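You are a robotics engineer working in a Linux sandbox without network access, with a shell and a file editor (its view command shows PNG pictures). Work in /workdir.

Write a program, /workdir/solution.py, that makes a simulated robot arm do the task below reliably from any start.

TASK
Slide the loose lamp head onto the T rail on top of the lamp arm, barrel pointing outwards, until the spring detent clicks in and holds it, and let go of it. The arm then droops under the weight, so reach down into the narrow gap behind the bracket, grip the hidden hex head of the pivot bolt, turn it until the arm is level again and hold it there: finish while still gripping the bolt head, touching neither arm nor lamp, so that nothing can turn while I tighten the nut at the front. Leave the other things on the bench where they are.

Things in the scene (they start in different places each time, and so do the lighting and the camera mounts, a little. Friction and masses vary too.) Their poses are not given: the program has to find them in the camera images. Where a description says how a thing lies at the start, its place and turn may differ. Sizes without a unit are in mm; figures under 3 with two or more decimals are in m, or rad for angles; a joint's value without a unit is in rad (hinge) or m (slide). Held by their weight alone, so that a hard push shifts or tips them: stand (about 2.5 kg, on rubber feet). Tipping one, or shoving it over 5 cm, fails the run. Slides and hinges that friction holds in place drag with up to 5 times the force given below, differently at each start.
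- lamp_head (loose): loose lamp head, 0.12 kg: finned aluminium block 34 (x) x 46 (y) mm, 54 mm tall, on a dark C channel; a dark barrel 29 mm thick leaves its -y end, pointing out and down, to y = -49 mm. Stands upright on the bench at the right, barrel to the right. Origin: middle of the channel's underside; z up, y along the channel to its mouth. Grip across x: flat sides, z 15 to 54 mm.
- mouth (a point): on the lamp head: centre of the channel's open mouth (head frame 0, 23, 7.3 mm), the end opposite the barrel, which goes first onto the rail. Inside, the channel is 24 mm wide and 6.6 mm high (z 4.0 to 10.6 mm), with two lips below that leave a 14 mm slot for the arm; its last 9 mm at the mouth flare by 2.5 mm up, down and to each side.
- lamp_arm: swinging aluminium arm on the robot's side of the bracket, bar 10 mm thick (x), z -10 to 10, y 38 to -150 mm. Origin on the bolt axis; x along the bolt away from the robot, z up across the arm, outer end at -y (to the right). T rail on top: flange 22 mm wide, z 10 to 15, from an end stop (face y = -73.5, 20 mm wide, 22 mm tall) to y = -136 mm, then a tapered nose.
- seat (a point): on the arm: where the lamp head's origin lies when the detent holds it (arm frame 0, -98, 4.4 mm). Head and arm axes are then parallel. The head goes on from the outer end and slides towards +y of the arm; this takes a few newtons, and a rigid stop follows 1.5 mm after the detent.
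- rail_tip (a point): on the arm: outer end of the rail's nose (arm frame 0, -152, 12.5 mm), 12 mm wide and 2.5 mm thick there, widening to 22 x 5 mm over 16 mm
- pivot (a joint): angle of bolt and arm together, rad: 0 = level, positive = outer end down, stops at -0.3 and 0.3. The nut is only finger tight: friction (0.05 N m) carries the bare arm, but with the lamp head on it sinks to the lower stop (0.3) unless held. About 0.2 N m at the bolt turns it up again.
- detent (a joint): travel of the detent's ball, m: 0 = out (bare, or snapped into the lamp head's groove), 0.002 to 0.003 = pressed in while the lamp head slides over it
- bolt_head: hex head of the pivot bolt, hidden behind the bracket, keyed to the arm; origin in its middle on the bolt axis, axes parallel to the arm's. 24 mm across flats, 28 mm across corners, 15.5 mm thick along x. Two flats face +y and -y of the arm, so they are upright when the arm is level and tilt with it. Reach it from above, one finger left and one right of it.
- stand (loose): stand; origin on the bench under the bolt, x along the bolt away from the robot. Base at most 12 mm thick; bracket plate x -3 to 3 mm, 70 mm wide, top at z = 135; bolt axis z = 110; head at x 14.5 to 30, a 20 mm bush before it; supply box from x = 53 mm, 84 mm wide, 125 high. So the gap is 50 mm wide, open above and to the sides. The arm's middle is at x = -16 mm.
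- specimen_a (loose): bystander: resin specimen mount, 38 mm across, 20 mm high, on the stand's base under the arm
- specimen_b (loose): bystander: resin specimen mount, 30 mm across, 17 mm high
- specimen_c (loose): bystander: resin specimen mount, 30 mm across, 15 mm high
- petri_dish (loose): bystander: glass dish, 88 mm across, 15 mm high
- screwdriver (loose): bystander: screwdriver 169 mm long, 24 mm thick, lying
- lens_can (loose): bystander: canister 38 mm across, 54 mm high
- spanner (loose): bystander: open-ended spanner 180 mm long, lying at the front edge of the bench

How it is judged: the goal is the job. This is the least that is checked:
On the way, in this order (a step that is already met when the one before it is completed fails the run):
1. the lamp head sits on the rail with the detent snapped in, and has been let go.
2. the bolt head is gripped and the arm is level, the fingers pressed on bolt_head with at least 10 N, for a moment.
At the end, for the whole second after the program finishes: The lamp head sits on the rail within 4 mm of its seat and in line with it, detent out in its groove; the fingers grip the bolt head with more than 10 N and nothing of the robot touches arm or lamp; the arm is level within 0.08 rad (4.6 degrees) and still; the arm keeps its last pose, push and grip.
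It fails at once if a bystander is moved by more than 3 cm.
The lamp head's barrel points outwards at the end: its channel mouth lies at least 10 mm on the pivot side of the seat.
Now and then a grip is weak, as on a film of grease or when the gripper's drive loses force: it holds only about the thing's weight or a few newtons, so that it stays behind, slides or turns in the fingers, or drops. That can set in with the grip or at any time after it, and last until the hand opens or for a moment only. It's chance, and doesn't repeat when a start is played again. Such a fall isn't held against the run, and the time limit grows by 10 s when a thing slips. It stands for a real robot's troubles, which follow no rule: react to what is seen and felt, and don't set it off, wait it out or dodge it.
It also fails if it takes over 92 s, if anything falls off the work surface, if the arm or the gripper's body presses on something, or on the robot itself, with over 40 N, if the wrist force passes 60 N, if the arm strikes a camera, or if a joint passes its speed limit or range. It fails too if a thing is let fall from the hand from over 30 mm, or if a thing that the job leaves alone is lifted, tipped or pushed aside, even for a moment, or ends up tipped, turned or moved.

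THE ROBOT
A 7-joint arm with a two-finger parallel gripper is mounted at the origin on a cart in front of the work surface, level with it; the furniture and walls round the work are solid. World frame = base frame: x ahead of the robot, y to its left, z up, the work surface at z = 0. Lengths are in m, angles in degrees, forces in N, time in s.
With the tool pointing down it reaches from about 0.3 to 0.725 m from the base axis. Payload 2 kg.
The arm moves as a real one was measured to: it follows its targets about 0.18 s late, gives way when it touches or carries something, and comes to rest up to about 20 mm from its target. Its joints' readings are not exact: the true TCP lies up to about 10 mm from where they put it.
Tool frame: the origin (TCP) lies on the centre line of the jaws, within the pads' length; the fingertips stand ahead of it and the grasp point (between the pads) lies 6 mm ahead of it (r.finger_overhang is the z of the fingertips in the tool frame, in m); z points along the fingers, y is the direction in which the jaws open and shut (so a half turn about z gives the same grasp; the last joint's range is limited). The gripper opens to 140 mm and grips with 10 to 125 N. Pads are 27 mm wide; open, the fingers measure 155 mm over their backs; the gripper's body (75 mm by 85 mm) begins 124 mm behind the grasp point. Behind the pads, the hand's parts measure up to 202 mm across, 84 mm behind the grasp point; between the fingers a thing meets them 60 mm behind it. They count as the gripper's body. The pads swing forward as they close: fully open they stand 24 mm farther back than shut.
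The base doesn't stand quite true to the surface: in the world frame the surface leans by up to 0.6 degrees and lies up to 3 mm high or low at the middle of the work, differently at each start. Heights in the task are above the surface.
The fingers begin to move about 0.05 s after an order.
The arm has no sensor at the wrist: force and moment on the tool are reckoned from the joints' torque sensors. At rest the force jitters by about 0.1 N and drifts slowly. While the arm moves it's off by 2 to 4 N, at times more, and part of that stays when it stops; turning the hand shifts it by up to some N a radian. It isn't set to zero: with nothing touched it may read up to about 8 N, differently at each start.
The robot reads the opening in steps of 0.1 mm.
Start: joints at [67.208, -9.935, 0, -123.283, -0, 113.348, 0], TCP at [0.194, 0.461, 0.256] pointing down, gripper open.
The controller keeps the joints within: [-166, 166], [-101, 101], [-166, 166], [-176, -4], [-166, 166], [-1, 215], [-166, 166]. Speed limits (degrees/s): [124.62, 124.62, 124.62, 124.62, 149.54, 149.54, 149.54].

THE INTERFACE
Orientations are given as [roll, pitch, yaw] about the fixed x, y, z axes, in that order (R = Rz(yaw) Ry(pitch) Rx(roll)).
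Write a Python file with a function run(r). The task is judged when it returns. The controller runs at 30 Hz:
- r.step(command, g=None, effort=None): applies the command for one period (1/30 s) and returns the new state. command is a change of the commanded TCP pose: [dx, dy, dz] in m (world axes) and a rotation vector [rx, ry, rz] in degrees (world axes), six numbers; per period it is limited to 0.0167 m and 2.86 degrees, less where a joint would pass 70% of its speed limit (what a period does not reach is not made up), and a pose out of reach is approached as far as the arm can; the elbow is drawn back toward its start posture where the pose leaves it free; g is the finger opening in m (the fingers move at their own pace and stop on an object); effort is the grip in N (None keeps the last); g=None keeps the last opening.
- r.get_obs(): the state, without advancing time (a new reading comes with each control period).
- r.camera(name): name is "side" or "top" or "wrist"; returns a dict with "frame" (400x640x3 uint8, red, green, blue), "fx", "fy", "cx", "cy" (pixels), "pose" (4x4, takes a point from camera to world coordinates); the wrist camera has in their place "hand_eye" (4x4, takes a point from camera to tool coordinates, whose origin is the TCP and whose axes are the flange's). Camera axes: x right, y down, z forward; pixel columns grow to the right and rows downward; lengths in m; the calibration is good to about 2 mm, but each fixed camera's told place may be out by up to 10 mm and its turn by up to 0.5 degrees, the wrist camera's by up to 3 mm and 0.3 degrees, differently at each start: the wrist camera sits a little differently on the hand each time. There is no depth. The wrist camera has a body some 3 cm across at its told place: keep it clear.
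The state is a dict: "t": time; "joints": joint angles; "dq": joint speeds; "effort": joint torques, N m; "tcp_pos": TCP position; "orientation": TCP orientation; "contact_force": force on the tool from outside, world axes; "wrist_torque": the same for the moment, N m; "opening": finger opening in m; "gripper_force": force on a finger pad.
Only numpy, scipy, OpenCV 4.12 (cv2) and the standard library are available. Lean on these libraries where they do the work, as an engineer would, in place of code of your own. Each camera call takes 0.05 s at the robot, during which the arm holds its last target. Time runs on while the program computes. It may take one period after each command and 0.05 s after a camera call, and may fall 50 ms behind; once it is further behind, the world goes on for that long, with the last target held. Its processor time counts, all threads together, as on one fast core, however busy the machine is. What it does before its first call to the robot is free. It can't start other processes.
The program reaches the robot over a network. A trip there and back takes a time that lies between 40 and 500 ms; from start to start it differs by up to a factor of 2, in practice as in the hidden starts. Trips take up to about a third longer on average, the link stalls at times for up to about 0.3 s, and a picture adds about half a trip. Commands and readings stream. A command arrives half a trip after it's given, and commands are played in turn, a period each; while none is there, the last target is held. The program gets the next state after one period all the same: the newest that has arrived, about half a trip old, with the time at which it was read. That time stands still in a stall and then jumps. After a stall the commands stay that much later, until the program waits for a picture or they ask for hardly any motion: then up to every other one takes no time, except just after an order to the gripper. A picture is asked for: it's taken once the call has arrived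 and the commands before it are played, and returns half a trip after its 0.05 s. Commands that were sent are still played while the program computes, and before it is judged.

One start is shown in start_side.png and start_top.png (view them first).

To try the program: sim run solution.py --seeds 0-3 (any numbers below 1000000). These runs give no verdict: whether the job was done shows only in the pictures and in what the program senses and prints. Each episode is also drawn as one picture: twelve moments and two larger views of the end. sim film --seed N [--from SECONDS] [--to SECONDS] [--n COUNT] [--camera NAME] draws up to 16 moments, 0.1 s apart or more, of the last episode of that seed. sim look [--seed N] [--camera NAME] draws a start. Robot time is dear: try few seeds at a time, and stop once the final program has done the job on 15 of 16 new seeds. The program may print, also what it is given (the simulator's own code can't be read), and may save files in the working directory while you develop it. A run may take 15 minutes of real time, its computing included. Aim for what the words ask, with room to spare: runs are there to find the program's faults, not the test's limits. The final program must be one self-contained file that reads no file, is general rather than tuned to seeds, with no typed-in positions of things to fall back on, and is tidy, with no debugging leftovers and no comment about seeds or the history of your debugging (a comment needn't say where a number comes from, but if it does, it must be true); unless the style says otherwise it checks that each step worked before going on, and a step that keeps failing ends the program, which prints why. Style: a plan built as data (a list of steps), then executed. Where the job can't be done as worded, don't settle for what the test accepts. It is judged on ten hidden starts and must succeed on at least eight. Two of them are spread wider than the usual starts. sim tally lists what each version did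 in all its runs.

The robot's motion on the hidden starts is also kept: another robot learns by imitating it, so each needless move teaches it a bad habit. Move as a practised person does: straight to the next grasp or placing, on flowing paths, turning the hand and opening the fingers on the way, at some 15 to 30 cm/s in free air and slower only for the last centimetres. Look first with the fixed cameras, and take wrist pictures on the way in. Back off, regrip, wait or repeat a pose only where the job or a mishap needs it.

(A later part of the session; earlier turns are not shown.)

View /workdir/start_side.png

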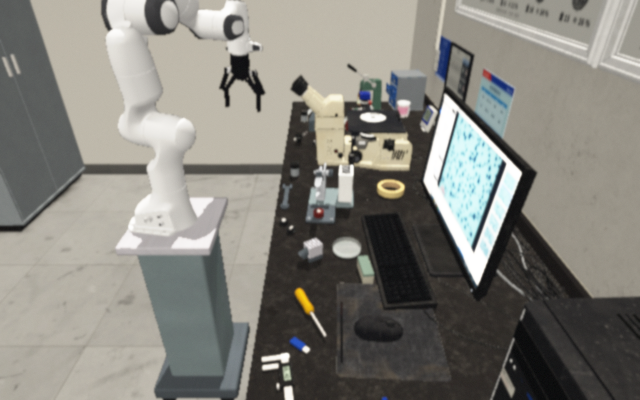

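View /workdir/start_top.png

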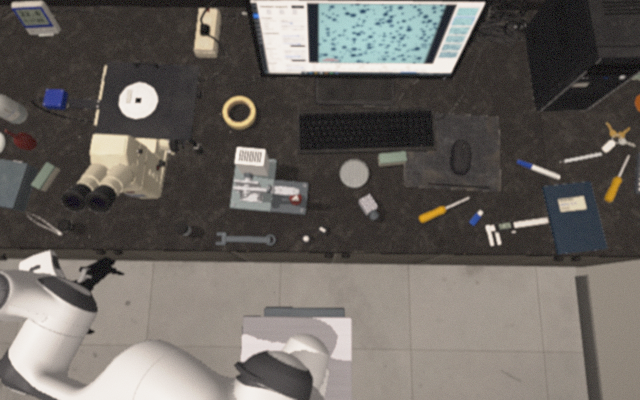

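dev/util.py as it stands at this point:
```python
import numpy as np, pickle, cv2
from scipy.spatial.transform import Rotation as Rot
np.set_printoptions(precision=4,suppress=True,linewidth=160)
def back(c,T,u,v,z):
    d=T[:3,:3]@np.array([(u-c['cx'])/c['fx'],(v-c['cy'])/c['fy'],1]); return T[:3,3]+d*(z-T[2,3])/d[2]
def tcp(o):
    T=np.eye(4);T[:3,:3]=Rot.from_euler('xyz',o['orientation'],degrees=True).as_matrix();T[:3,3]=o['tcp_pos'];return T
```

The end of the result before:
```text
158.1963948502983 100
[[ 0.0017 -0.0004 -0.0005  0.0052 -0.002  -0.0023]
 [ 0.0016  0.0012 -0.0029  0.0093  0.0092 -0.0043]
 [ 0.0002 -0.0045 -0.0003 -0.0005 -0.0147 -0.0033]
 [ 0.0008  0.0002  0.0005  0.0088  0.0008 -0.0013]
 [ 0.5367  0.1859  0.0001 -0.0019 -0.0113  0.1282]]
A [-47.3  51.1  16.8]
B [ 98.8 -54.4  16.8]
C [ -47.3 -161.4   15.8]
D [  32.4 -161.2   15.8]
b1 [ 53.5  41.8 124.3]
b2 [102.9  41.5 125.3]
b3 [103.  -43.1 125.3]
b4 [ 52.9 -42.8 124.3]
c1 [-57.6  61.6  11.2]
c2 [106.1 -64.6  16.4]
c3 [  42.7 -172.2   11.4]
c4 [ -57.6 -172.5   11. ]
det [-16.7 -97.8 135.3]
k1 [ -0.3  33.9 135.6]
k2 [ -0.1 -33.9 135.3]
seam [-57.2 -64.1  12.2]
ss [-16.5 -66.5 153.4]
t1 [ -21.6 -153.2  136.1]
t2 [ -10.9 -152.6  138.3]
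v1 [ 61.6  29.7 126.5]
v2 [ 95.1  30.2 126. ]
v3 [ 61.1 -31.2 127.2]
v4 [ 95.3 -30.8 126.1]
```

```bash
cd /workdir/dev; cat > kin.py <<'E'
from util import *
DH=[(0,.333,0),(0,0,-90),(0,.316,90),(.0825,0,90),(-.0825,.384,-90),(0,0,90),(.088,0,90)]
def fk(q,L=0.107+0.2):
    T=np.eye(4);Z=[];O=[]
    for (a,d,al),t in zip(DH,q):
        ca,sa=np.cos(np.radians(al)),np.sin(np.radians(al));c,s=np.cos(t),np.sin(t)
        T=T@np.array([[c,-s,0,a],[s*ca,c*ca,-sa,-sa*d],[s*sa,c*sa,ca,ca*d],[0,0,0,1]]);Z.append(T[:3,2]);O.append(T[:3,3])
    T=T.copy();T[:3,3]+=L*T[:3,2];Z=np.array(Z)
    return T,np.vstack([np.cross(Z,T[:3,3]-np.array(O)).T,Z.T])
if __name__=='__main__':
    log,pics=pickle.load(open('data/probe1.pkl','rb'))
    for P,rv,o in log[::150]:
        T,J=fk(np.radians(o['joints']),0);E=np.linalg.inv(T)@tcp(o);print(E[:3,3],Rot.from_matrix(E[:3,:3]).as_rotvec(degrees=True))
    print(fk(np.radians([67.208, -9.935, 0, -123.283, -0, 113.348, 0]),E[2,3])[0])
    t=np.array([l[2]['t'] for l in log]);print(np.diff(t)[:140].round(3))
E
python3 kin.py
```

```text
[ 0.     -0.      0.3259] [ 0.  0. -0.]
[ 0.     -0.      0.3259] [ 0. -0. -0.]
[-0.      0.      0.3259] [ 0. -0. -0.]
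[-0.     -0.      0.3259] [ 0. -0.  0.]
[ 0.     -0.      0.3259] [0. 0. 0.]
[[ 0.3874  0.9219  0.      0.1937]
 [ 0.9219 -0.3874  0.      0.461 ]
 [ 0.      0.     -1.      0.2562]
 [ 0.      0.      0.      1.    ]]
[0.    0.    0.    0.    0.    0.    0.042 0.033 0.033 0.025 0.042 0.017 0.042 0.042 0.017 0.042 0.042 0.017 0.05  0.025 0.042 0.033 0.025 0.033 0.042 0.033
 0.025 0.042 0.033 0.025 0.025 0.05  0.033 0.025 0.042 0.033 0.033 0.033 0.025 0.042 0.033 0.033 0.025 0.042 0.025 0.033 0.042 0.025 0.033 0.042 0.025 0.033
 0.033 0.033 0.042 0.033 0.033 0.025 0.033 0.033 0.033 0.042 0.033 0.033 0.033 0.025 0.033 0.033 0.042 0.033 0.017 0.042 0.042 0.025 0.042 0.025 0.042 0.025
 0.033 0.042 0.033 0.025 0.8   0.033 0.025 0.042 0.025 0.033 0.033 0.042 0.025 0.042 0.025 0.042 0.033 0.033 0.033 0.025 0.025 0.033 0.042 0.033 0.042 0.033
 0.033 0.025 0.025 0.042 0.025 0.05  0.025 0.033 0.042 0.025 0.042 0.025 0.033 0.042 0.033 0.033 0.017 0.042 0.042 0.025 0.033 0.033 0.042 0.025 0.042 0.033
 0.792 0.033 0.033 0.033 0.025 0.033 0.042 0.025 0.025 0.05 ]
```

```bash
cd /workdir/dev; cat > plot.py <<'E'
import numpy as np,cv2
def plot(rows,fn,W=1700,H=170):
    out=[]
    for name,curves in rows:
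        im=np.full((H,W,3),255,np.uint8)
        X=np.concatenate([c[0] for c in curves]);Y=np.concatenate([c[1] for c in curves])
        x0,x1,y0,y1=X.min(),X.max(),Y.min(),Y.max()+1e-9
        m=lambda x,y:np.c_[(np.asarray(x)-x0)/(x1-x0)*(W-20)+10,H-8-(np.asarray(y)-y0)/(y1-y0)*(H-16)].astype(np.int32)
        cv2.polylines(im,[m([x0,x1],[0,0])],0,(180,180,180))
        for k in range(int(np.ceil(x0)),int(x1)+1):
            p=m([k,k],[y0,y1]);cv2.polylines(im,[p],0,(230,230,230));cv2.putText(im,str(k),(int(p[0,0]),H-2),0,.35,(90,90,90))
        for c,col in zip(curves,[(0,0,220),(0,150,0),(220,0,0),(0,0,0),(200,0,200)]): cv2.polylines(im,[m(*c)],0,col,1,cv2.LINE_AA)
        cv2.putText(im,'%s [%.2f, %.2f]'%(name,y0,y1),(10,14),0,.5,(0,0,0));im[-1]=0;out.append(im)
    cv2.imwrite(fn,np.vstack(out))
E
cat > id0.py <<'E'
from kin import *
from plot import plot
log,pics=pickle.load(open('data/probe1.pkl','rb'))
L=.3259;VM=np.radians([124.62]*4+[149.54]*3)*.7/30
def emu(k):
    q=np.radians([67.208, -9.935, 0, -123.283, -0, 113.348, 0]);P0=np.array([0.194,0.461,0.256]);R0=Rot.from_matrix(fk(q,L)[0][:3,:3]);Q=[]
    for P,rv,o in log:
        T,J=fk(q,L);R=Rot.from_rotvec(rv);Pt=T[:3,3]+P-P0;Rt=R*R0.inv()*Rot.from_matrix(T[:3,:3]);P0,R0=P,R
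        n=np.linalg.svd(J)[2][-1];qn=q-k*n*n[2]*q[2]
        for it in range(3):
            T,J=fk(qn,L);qn=qn+np.linalg.pinv(J)@np.r_[Pt-T[:3,3],(Rt*Rot.from_matrix(T[:3,:3]).inv()).as_rotvec()]
        q=q+(qn-q)/max(1,np.max(abs(qn-q)/VM));Q.append(q)
    return np.array(Q)
t=np.array([l[2]['t'] for l in log]);q=np.radians([l[2]['joints'] for l in log]);dq=np.radians([l[2]['dq'] for l in log])
br=np.r_[0,np.where(np.diff(t)>.5)[0]+1,len(t)];tc=np.zeros(len(t))
for a,b in zip(br,br[1:]):
    i=np.arange(a,b);tc[a:b]=np.median(t[i]-i/30)+i/30+.45
if __name__=='__main__':
  for k in (0,.01,.02,.03,.04,.05,.07):
    Q=emu(k);e=np.degrees([Q[b-1]-np.radians(p['obs']['joints']) for b,p in zip(br[1:],pics)]);print(k,e.std(0),e.mean(0))
E
python3 id0.py
```

```text
0 [10.4648  1.6701 10.0416  1.7986 11.9381  2.3262  8.4625] [  9.6915  -0.8602 -10.5483  -0.7222  -4.4796   0.3024   5.6642]
0.01 [12.834   1.9311 12.9493  2.071   8.6087  2.9215  6.4136] [-0.5618 -0.6334  0.1554 -1.2229 -5.9817  1.0111  6.8184]
0.02 [13.3462  2.7168 13.5323  2.6172  8.5515  3.7509  6.5226] [-3.0512 -0.4076  2.8537 -1.685  -6.1401  1.6019  7.2913]
0.03 [13.8236  3.4876 14.0091  2.7761  9.5925  4.0218  7.3344] [-3.8232 -0.1469  3.7257 -1.8021 -6.3045  1.763   7.46  ]
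0.04 [14.222   3.9945 14.3873  2.7925 10.6452  4.0651  8.1037] [-4.0278  0.015   3.961  -1.8108 -6.3764  1.7773  7.4767]
0.05 [14.5061  4.1736 14.6424  2.781  11.3292  4.0569  8.635 ] [-3.9876  0.0658  3.9114 -1.7997 -6.3299  1.7614  7.4091]
0.07 [14.7804  3.8595 14.8386  2.7712 11.7869  4.0354  9.1374] [-3.6468 -0.042   3.4978 -1.7921 -6.0401  1.7369  7.1865]
```

```bash
cd /workdir/dev; python3 -c "
from id0 import *
Q0=emu(0);Q=emu(.01)
plot([('q%d'%(j+1),[(t,np.degrees(q[:,j])),(tc,np.degrees(Q0[:,j])),(tc,np.degrees(Q[:,j]))]) for j in range(7)],'/tmp/a.png')"
```

View /tmp/a.png

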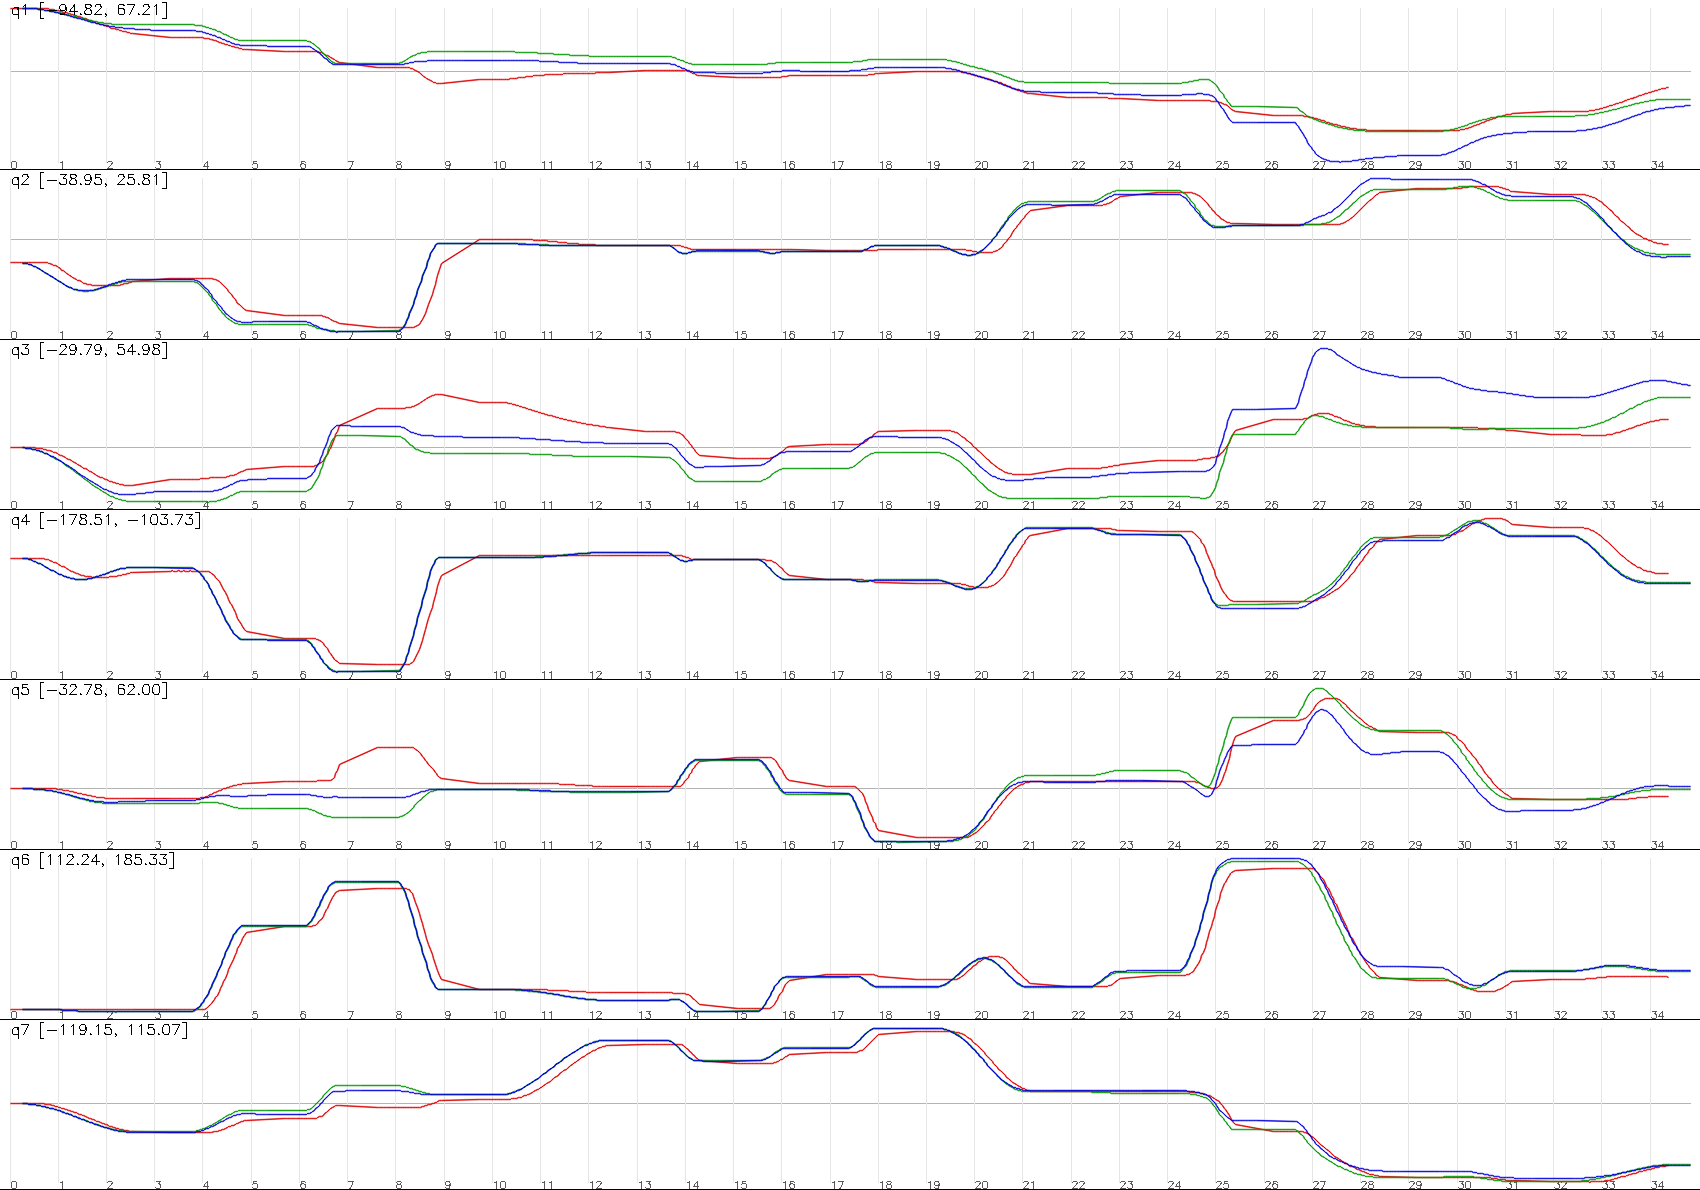

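```bash
cd /workdir; cat > dev/probe2.py <<'E'
import numpy as np, pickle
from scipy.spatial.transform import Rotation as Rot
def ori(a): return Rot.from_euler('xy',a[1:],degrees=True)*Rot.from_euler('z',a[0],degrees=True)*Rot.from_euler('x',180,degrees=True)
def run(r):
    top=r.camera('top'); P=np.array([0.1937,0.461,0.2562]); A=np.array([67.208,0.,0]); R=ori(A)
    log=[];pics=[]
    def go(p,a,T,wait=0,pic=False,g=None):
        nonlocal P,R,A
        p=np.array(p);a=np.array(a,float);P0=P.copy();A0=A.copy();n=int(30*T)
        for i in range(1,n+1+wait):
            s=min(i/n,1);s=s*s*(3-2*s)
            Pn=P0+(p-P0)*s;A=A0+(a-A0)*s;Rn=ori(A)
            o=r.step(np.r_[Pn-P,(Rn*R.inv()).as_rotvec(degrees=True)],g=g)
            P,R=Pn,Rn;log.append((P.copy(),R.as_rotvec(),o))
        if pic:
            c=r.camera('wrist');c['obs']=r.get_obs();c['before']=o;pics.append(c)
    go([0.34,0.20,0.26],[50,0,0],1.6,25,True,g=.07)
    go([0.48,-0.27,0.13],[-90,0,0],3.2,25,True)
    c=np.array([0.51,-0.02,0.22]);a=np.array([-90,0,0.])
    go(c,a,1.8,60,True,g=.034)
    for k in range(3):
        e=np.eye(3)[k]*.018
        go(c+e,a,.9,12);go(c-e,a,1.8,12);go(c,a,.4,20)
    go(c,a+[4,3,0],.8,12);go(c,a+[-4,0,3],1.2,12);go(c,a+[0,-3,-3],1.2,12)
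    go(c+[0,.1,0],a,2,25,True)
    go([0.56,0.14,0.23],[-10,17,0],1.8,25,True,g=.05)
    go([0.56,0.16,0.20],[-10,17,0],1,15)
    go([0.56,0.16,0.20],[-10,0,0],1.2,35,True)
    pickle.dump((log,pics,top),open('/workdir/dev/data/probe2.pkl','wb'))
E
sim run dev/probe2.py --seeds 0; cd dev; python3 -c "
from util import *
log,pics,top=pickle.load(open('data/probe2.pkl','rb'))
f=[p['frame'][...,::-1] for p in pics]
cv2.imwrite('/tmp/b.png',np.vstack([np.hstack(f[i:i+2]) for i in range(0,6,2)]))
print(top['pose'][:3,3],[p['obs']['t']-p['before']['t'] for p in pics])
"
sed -i "s/log,pics=pickle.load(open('data\/probe1.pkl'/log,pics,_=pickle.load(open('data\/probe2.pkl'/; s/0.194,0.461,0.256/0.1937,0.461,0.2562/" id0.py; python3 id0.py;python3 -c "
from id0 import *
Q0=emu(0);Q=emu(.02)
plot([('q%d'%(j+1),[(t,np.degrees(q[:,j])),(tc,np.degrees(Q0[:,j])),(tc,np.degrees(Q[:,j]))]) for j in range(7)],'/tmp/a.png')"
```

View /tmp/a.png

View /tmp/b.png

```text
seed 0: ran (44.36 s, 0.05 s of it while the program computed)
  peaks (forces smoothed over 0.04 s; joint_speed as a share of its limit): {'wrist_N': 1.15, 'joint_speed': 0.51}
seed 0 drawn, picture: /workdir/pics/film_4_0.png
1 run
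[ 0.2148 -0.0476  1.3916] [0.7666999999999997, 0.7583000000000002, 0.7417000000000016, 0.7749999999999986, 0.75, 0.7582999999999984]
0 [7.4055 1.6382 7.6549 0.8176 3.6889 0.5562 2.792 ] [ 23.6878   0.0209 -23.6178   1.2121  -0.032   -1.6901   0.6615]
0.01 [5.1885 1.09   5.1418 0.8222 1.6457 0.5731 1.2627] [ 4.2478 -0.0587 -4.217   1.1726 -0.0691 -1.5284  0.5843]
0.02 [1.3409 0.9381 1.2291 0.8345 0.9525 0.6105 1.0871] [ 1.6831 -0.067  -1.7186  1.1645  0.036  -1.4944  0.4687]
0.03 [1.1581 0.8559 1.1004 0.8432 0.7746 0.6331 1.2368] [ 0.491  -0.0523 -0.5664  1.1596  0.0988 -1.4736  0.394 ]
0.04 [2.4997 0.803  2.4663 0.8493 0.8959 0.6483 1.4495] [-0.1694 -0.034   0.0638  1.1563  0.1574 -1.4593  0.3284]
0.05 [3.4661 0.7672 3.4095 0.8537 1.1    0.659  1.6531] [-0.5891 -0.0183  0.458   1.1539  0.2175 -1.4493  0.2658]
0.07 [4.6872 0.7253 4.5659 0.8591 1.4797 0.6722 1.9861] [-1.1145  0.0029  0.9418  1.1511  0.3337 -1.4371  0.1523]
```

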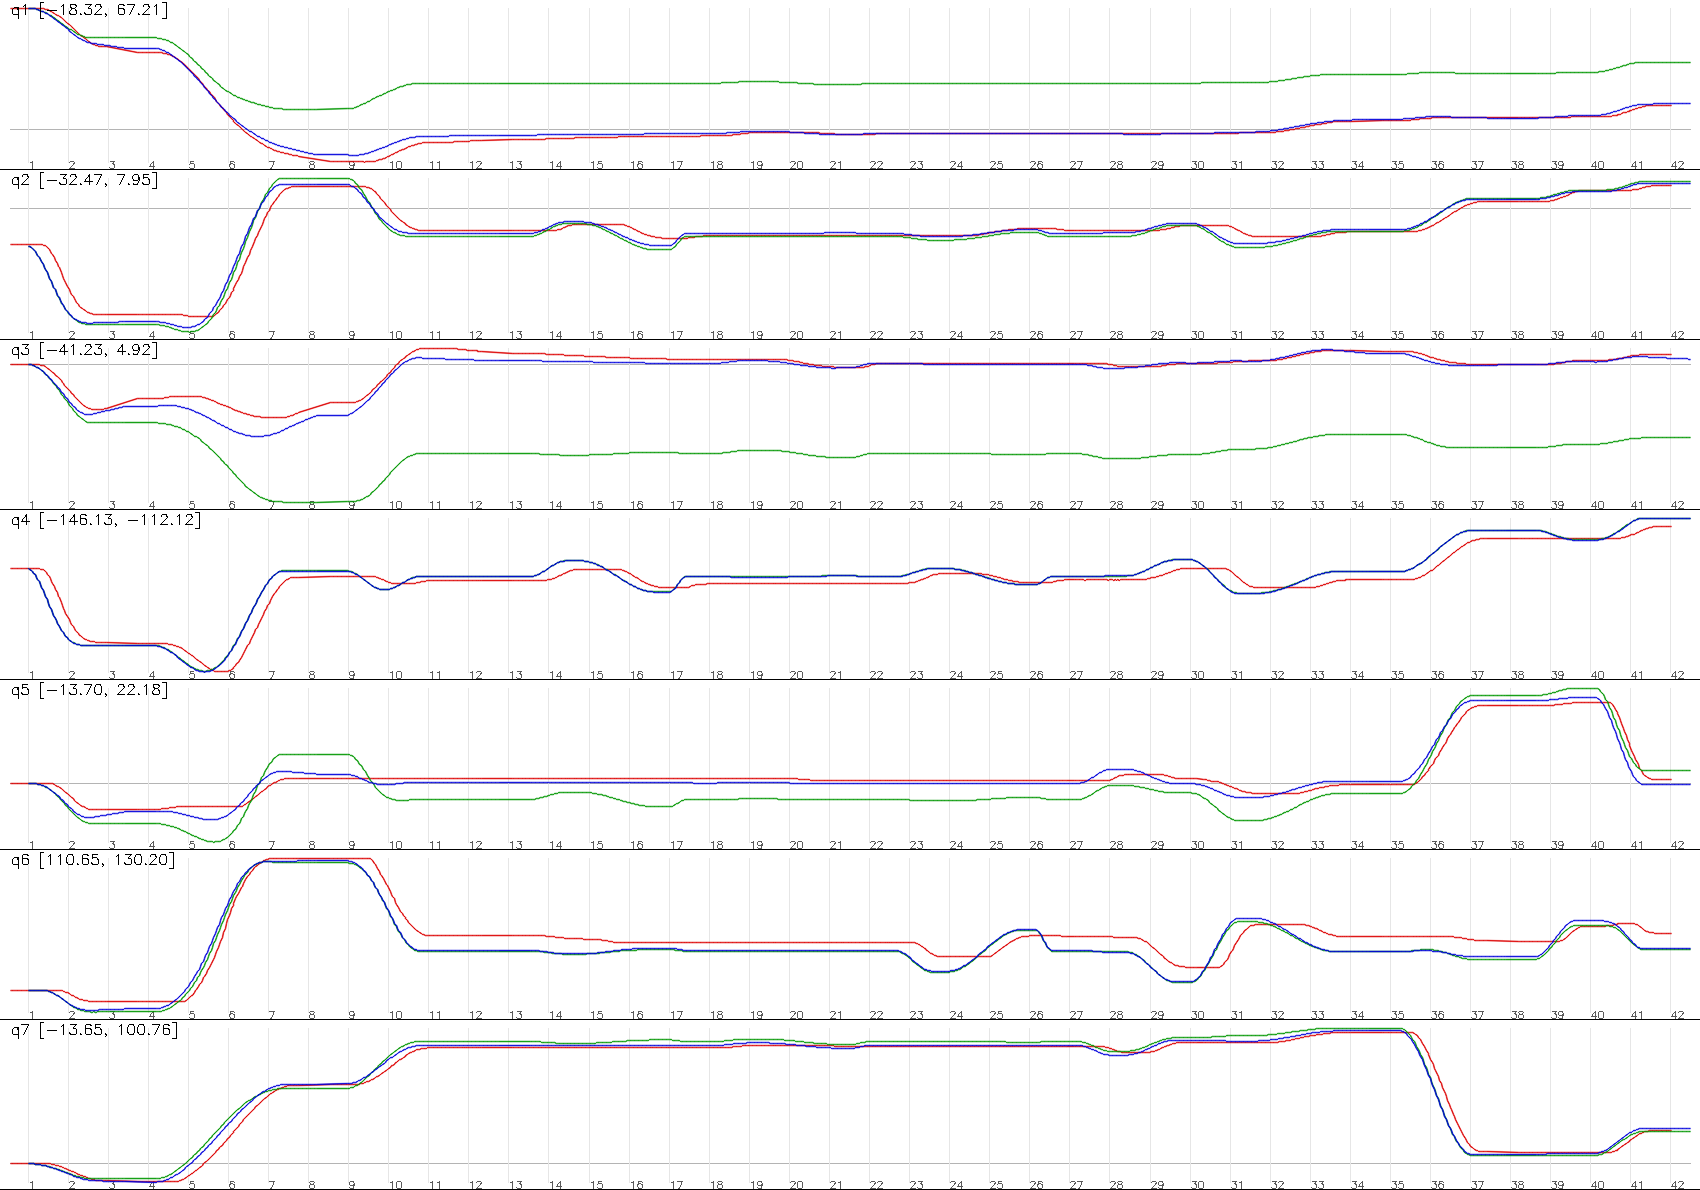

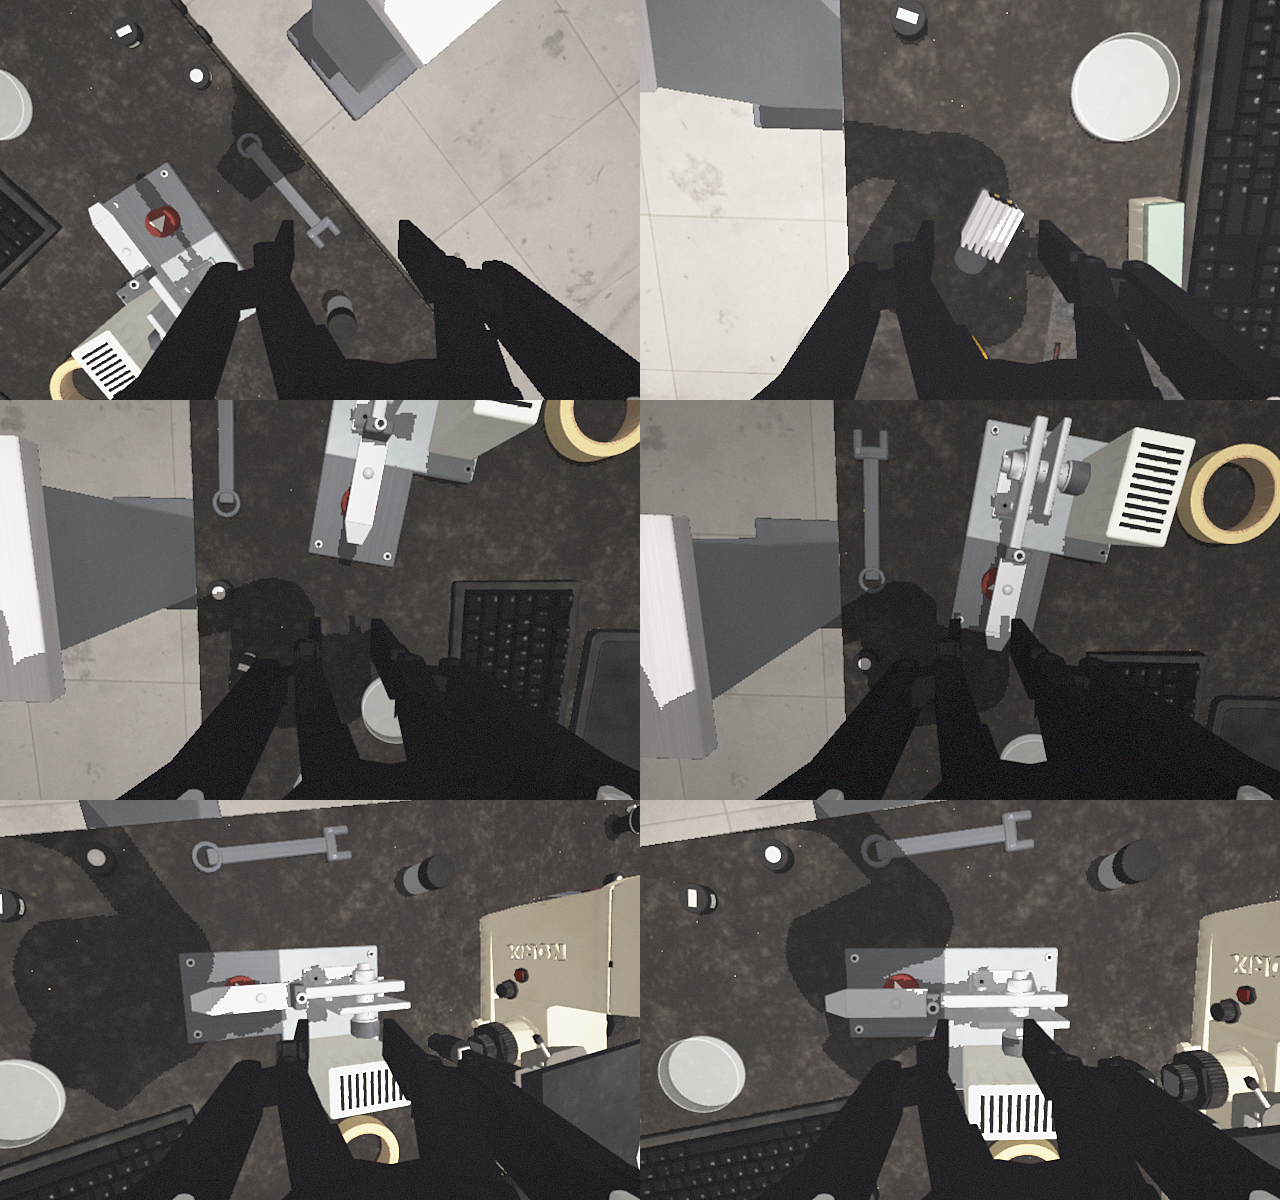

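```bash
cd /workdir/dev; cat > id1.py <<'E'
from id0 import *
from scipy.optimize import least_squares
import sys
# nullspace law first: compare q3-q1 with a lag
def emu2(k,w,g):
    q=np.radians([67.208, -9.935, 0, -123.283, -0, 113.348, 0]);q0=q.copy();Q=[];W=np.diag(w)
    for Tt,Rt in TT:
        T,J=fk(q,L);Jp=W@J.T@np.linalg.inv(J@W@J.T);qn=q+(np.eye(7)-Jp@J)@(k*g*(q0-q))
        for it in range(2):
            T,J=fk(qn,L);qn=qn+Jp@np.r_[Tt-T[:3,3],cv2.Rodrigues(Rt@T[:3,:3].T)[0][:,0]]
        q=qn;Q.append(q)
    return np.array(Q)
TT=[(P,Rot.from_rotvec(rv).as_matrix()) for P,rv,o in log]
def res(x):
    Q=emu2(1,np.r_[x[0],1,1,1,x[1],1,x[2]],x[3:10]);return np.degrees(np.interp(t-x[10],tc,Q[:,2]-Q[:,0])-(q[:,2]-q[:,0]))[::5]
if __name__=='__main__':
    s=least_squares(res,np.r_[1,1,1,0,0,.025,0,0,0,0,.2],x_scale=np.r_[1,1,1,[.01]*7,.1],max_nfev=12);print(s.x,s.fun.std())
E
time python3 id1.py
```

```text
[ 0.9305  0.6805  0.956  -0.0003  0.1232  0.0181 -0.4726 -0.0272 -0.481  -0.0027  0.187 ] 0.4926546191032645

real	0m39.112s
user	0m39.553s
sys	0m0.096s
```

```bash
cd /workdir/dev; cat > id2.py <<'E'
from id0 import *
from scipy.spatial.transform import Slerp
PC=np.array([l[0] for l in log]);RC=Slerp(tc,Rot.from_rotvec([l[1] for l in log]))
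def errs(dl):
    E=[];JJ=[];tt=np.clip(t-dl,tc[0],tc[-1]);Rs=RC(tt)
    for i in range(len(t)):
        T,J=fk(q[i],L);E.append(np.r_[[np.interp(tt[i],tc,PC[:,k]) for k in range(3)]-T[:3,3],(Rs[i]*Rot.from_matrix(T[:3,:3]).inv()).as_rotvec()]);JJ.append(J)
    return np.array(E),np.array(JJ)
if __name__=='__main__':
    E,J=errs(0);d=np.degrees(np.einsum('nij,nj->ni',np.linalg.pinv(J),E));m=t>11;v=np.degrees(dq)
    plot([('q%d'%(j+1),[(t[m],np.clip(d[m,j]-.18*v[m,j],-3,3)),(t[m],np.clip(v[m,j]/3,-3,3))]) for j in range(7)]+[('e',[(t[m],np.clip(E[m,k]*1e3,-20,20)) for k in range(3)]),('F',[(t[m],np.array([l[2]['contact_force'][k] for l in log])[m]) for k in range(3)])],'/tmp/a.png')
E
python3 id2.py
```

View /tmp/a.png

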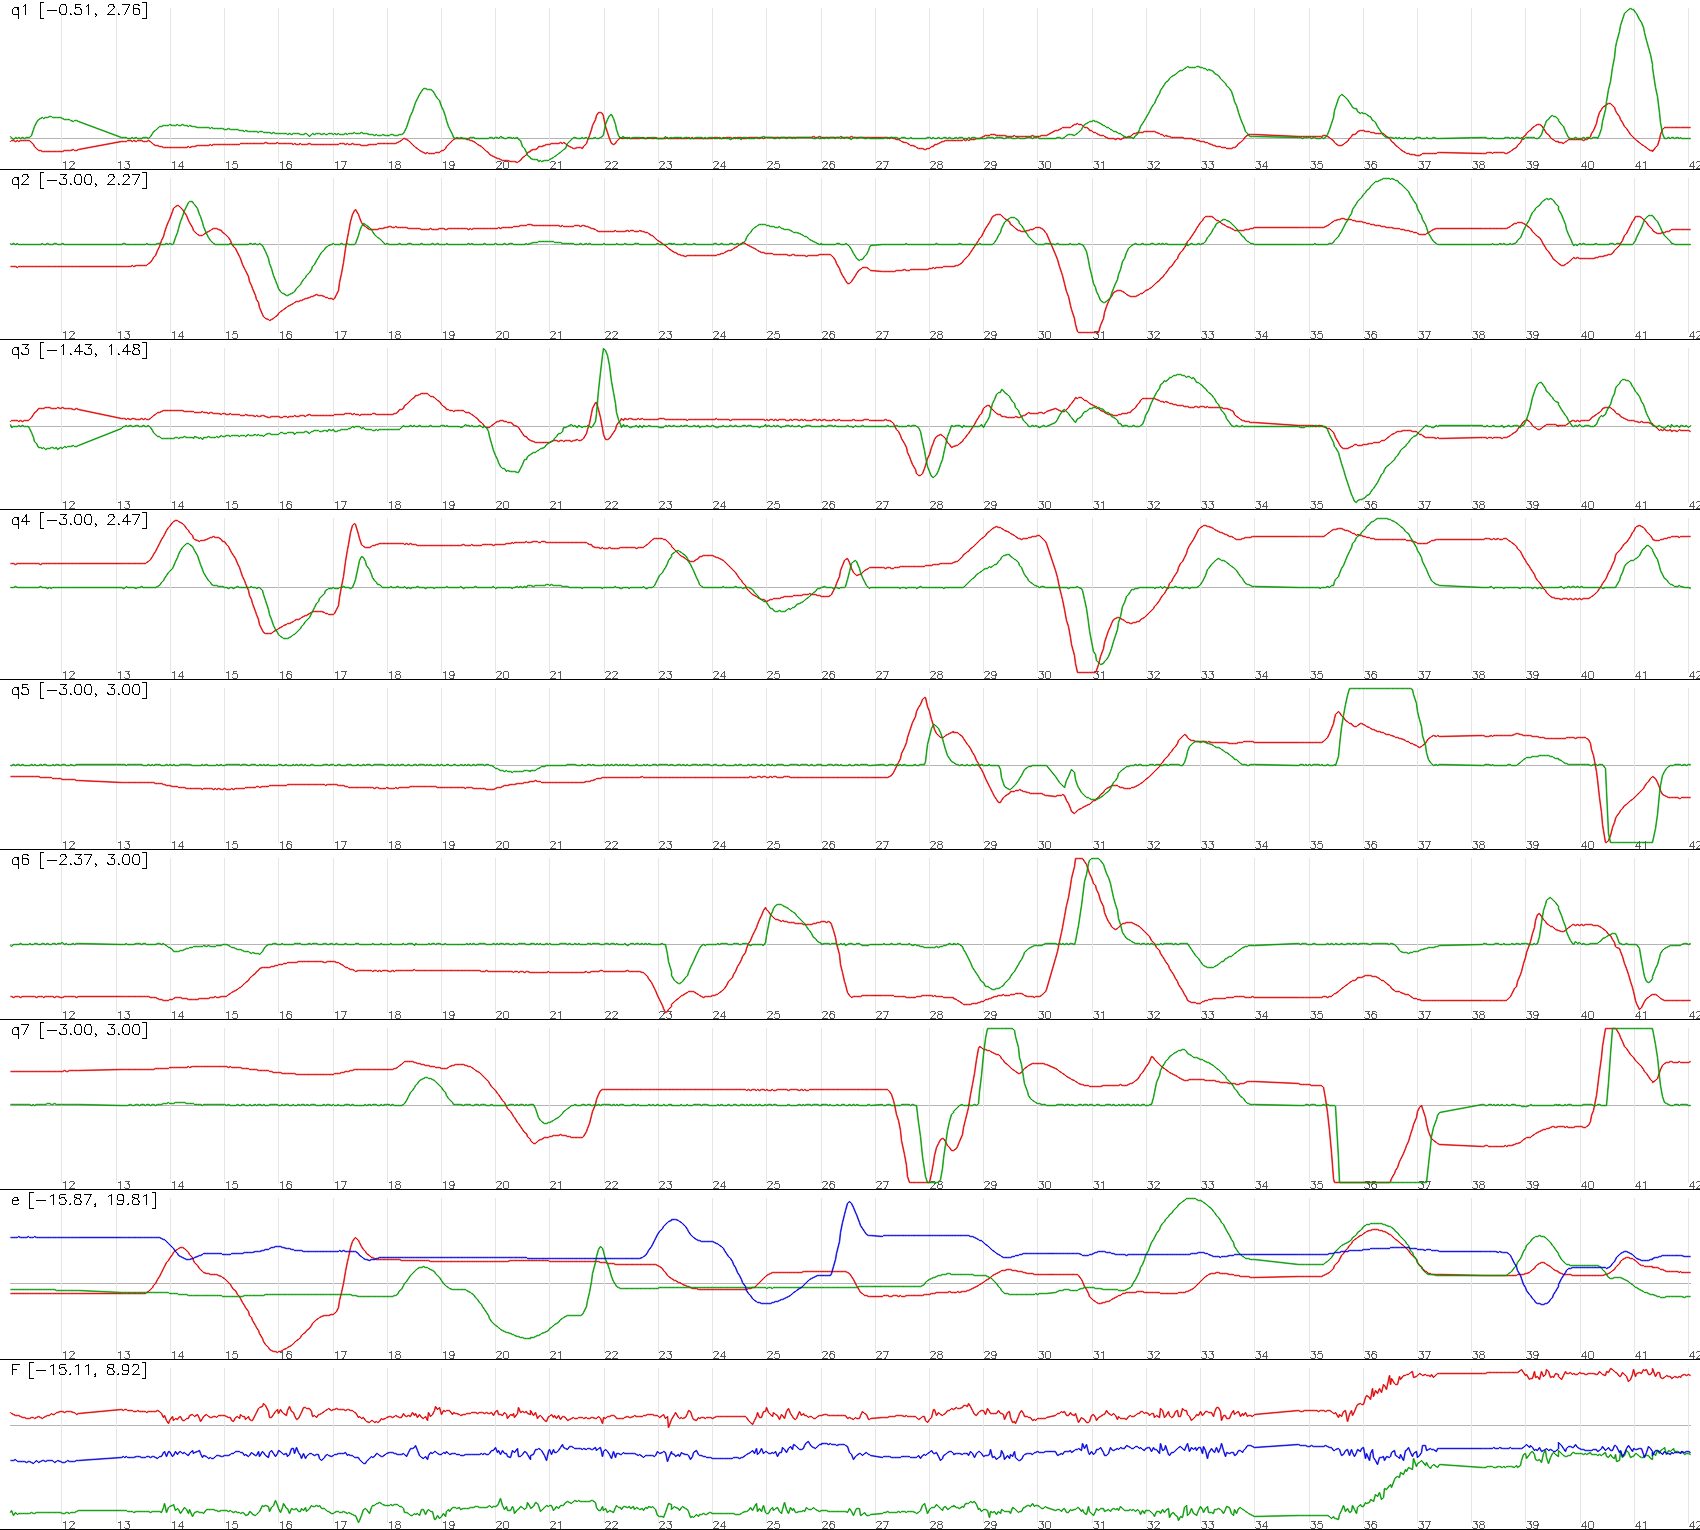

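```bash
cd /workdir/dev; cat > id3.py <<'E'
from id2 import *
from scipy.optimize import least_squares
from scipy.signal import savgol_filter
import id1
ok=np.r_[True,np.diff(t)>0]
acc=np.zeros_like(dq)
for a,b in zip(br,br[1:]): acc[a:b]=savgol_filter(dq[a:b],7,2,deriv=1,delta=1/30,axis=0)
for dl in (0,.02,.04,.06,.08,.1):
    E,J=errs(dl);d=np.einsum('nij,nj->ni',np.linalg.pinv(J),E);V=np.einsum('nij,nj->ni',J,dq);A=np.einsum('nij,nj->ni',J,acc)
    mov=abs(dq)>np.radians(.5)
    def tau(x):
        Kq,Dq,f,b,M=x[:35].reshape(5,7);kr,dx,dr,w,m=x[35:]
        W=E*np.repeat([750,kr],3)-V*np.repeat([dx,dr],3)-A*np.repeat([m,0],3);W[:,2]-=w
        return Kq*d-Dq*dq-M*acc+np.einsum('nij,ni->nj',J,W)-b,f
    x0=np.r_[40,30,50,25,35,25,10,4,6,5,5,3,2,1,[1]*7,[0]*7,[.3]*7,15,37,2,0,1]
    js=[1,3,4,5,6]
    def res(x):
        T,f=tau(x);r=np.where(mov,T-f*np.sign(dq),np.maximum(abs(T)-f,0))/f
        return np.r_[r[ok][:,js].ravel(),(x-x0)/(abs(x0)+1)*.3]
    s=least_squares(res,x0,loss='soft_l1',f_scale=.1);print(dl,s.cost);print(s.x[:35].reshape(5,7).round(2),s.x[35:])
    if dl==.04:
        T,f=tau(s.x);plot([('q%d'%(j+1),[(t,np.clip(T[:,j]/f[j],-3,3)),(t,np.sign(dq[:,j])*mov[:,j])]) for j in range(7)],'/tmp/a.png')
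E
python3 id3.py
```

View /tmp/a.png

```text
0 31.226549957688572
[[ 40.   133.27  50.   165.96 130.93 188.39   4.14]
 [  4.    29.69   5.    40.96  22.99  27.91   0.68]
 [  1.     3.37   1.     6.41   3.62   4.86   0.26]
 [  0.    -0.21  -0.    -1.87  -0.11  -1.77  -0.03]
 [  0.3    4.56   0.3    4.67   1.78   2.65   0.16]] [  6.6089 123.1013   1.5114   8.4667   7.3595]
0.02 27.77477238216629
[[ 40.   127.95  50.   157.66 118.42 183.37   2.98]
 [  4.    26.84   5.    37.22  18.8   24.39   0.45]
 [  1.     3.07   1.     6.03   3.26   4.68   0.19]
 [ -0.    -0.43  -0.    -1.41  -0.07  -1.69  -0.01]
 [  0.3    4.     0.3    3.74   1.2    2.15   0.09]] [  5.311  112.1942   1.0923   7.6679   6.5908]
0.04 24.751057675728084
[[ 40.   127.24  50.   146.92 111.4  180.82   1.29]
 [  4.    24.94   5.    33.14  15.77  21.13   0.18]
 [  1.     2.92   1.     5.64   3.03   4.55   0.08]
 [  0.    -0.61  -0.    -1.11  -0.05  -1.66  -0.  ]
 [  0.3    3.55   0.3    2.89   0.77   1.74   0.03]] [ 2.5371 99.8582  0.466   7.1309  5.8399]
0.06 22.23616743802006
[[ 40.   126.16  50.   138.79 105.38 177.97   0.  ]
 [  4.    22.78   5.    29.66  13.02  17.9    0.  ]
 [  1.     2.79   1.     5.34   2.84   4.43   0.  ]
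 [  0.    -0.69   0.    -0.92  -0.04  -1.64  -0.  ]
 [  0.3    3.08   0.3    2.18   0.44   1.36   0.  ]] [ 0.0016 87.2726  0.0003  6.8045  5.0117]
0.08 137.89340758681604
[[ 40.    53.6   50.    41.56  47.96  60.85 -12.58]
 [  4.   -63.84   5.    -2.86   2.79  -9.02  26.48]
 [  1.    14.07   1.     4.04   2.19   3.74 -12.71]
 [  0.    -8.69  -0.     1.56  -0.09   0.73  -0.01]
 [  0.3    1.11   0.3    0.87  -0.02   0.48  -0.13]] [19.261  69.6264  0.4747  0.5571  2.4844]
0.1 145.65143563067224
[[ 40.    43.25  50.    38.98  45.47  68.48 -14.28]
 [  4.   -40.57   5.   -24.07   1.6   -1.95  27.75]
 [  1.    37.77   1.     5.65   2.07   3.08 -14.04]
 [  0.   -24.77   0.    -0.84  -0.06  -0.09   0.  ]
 [  0.3    7.73   0.3    0.27  -0.01   0.36  -0.18]] [22.7478 65.2945  1.3015  5.231   1.5504]
```

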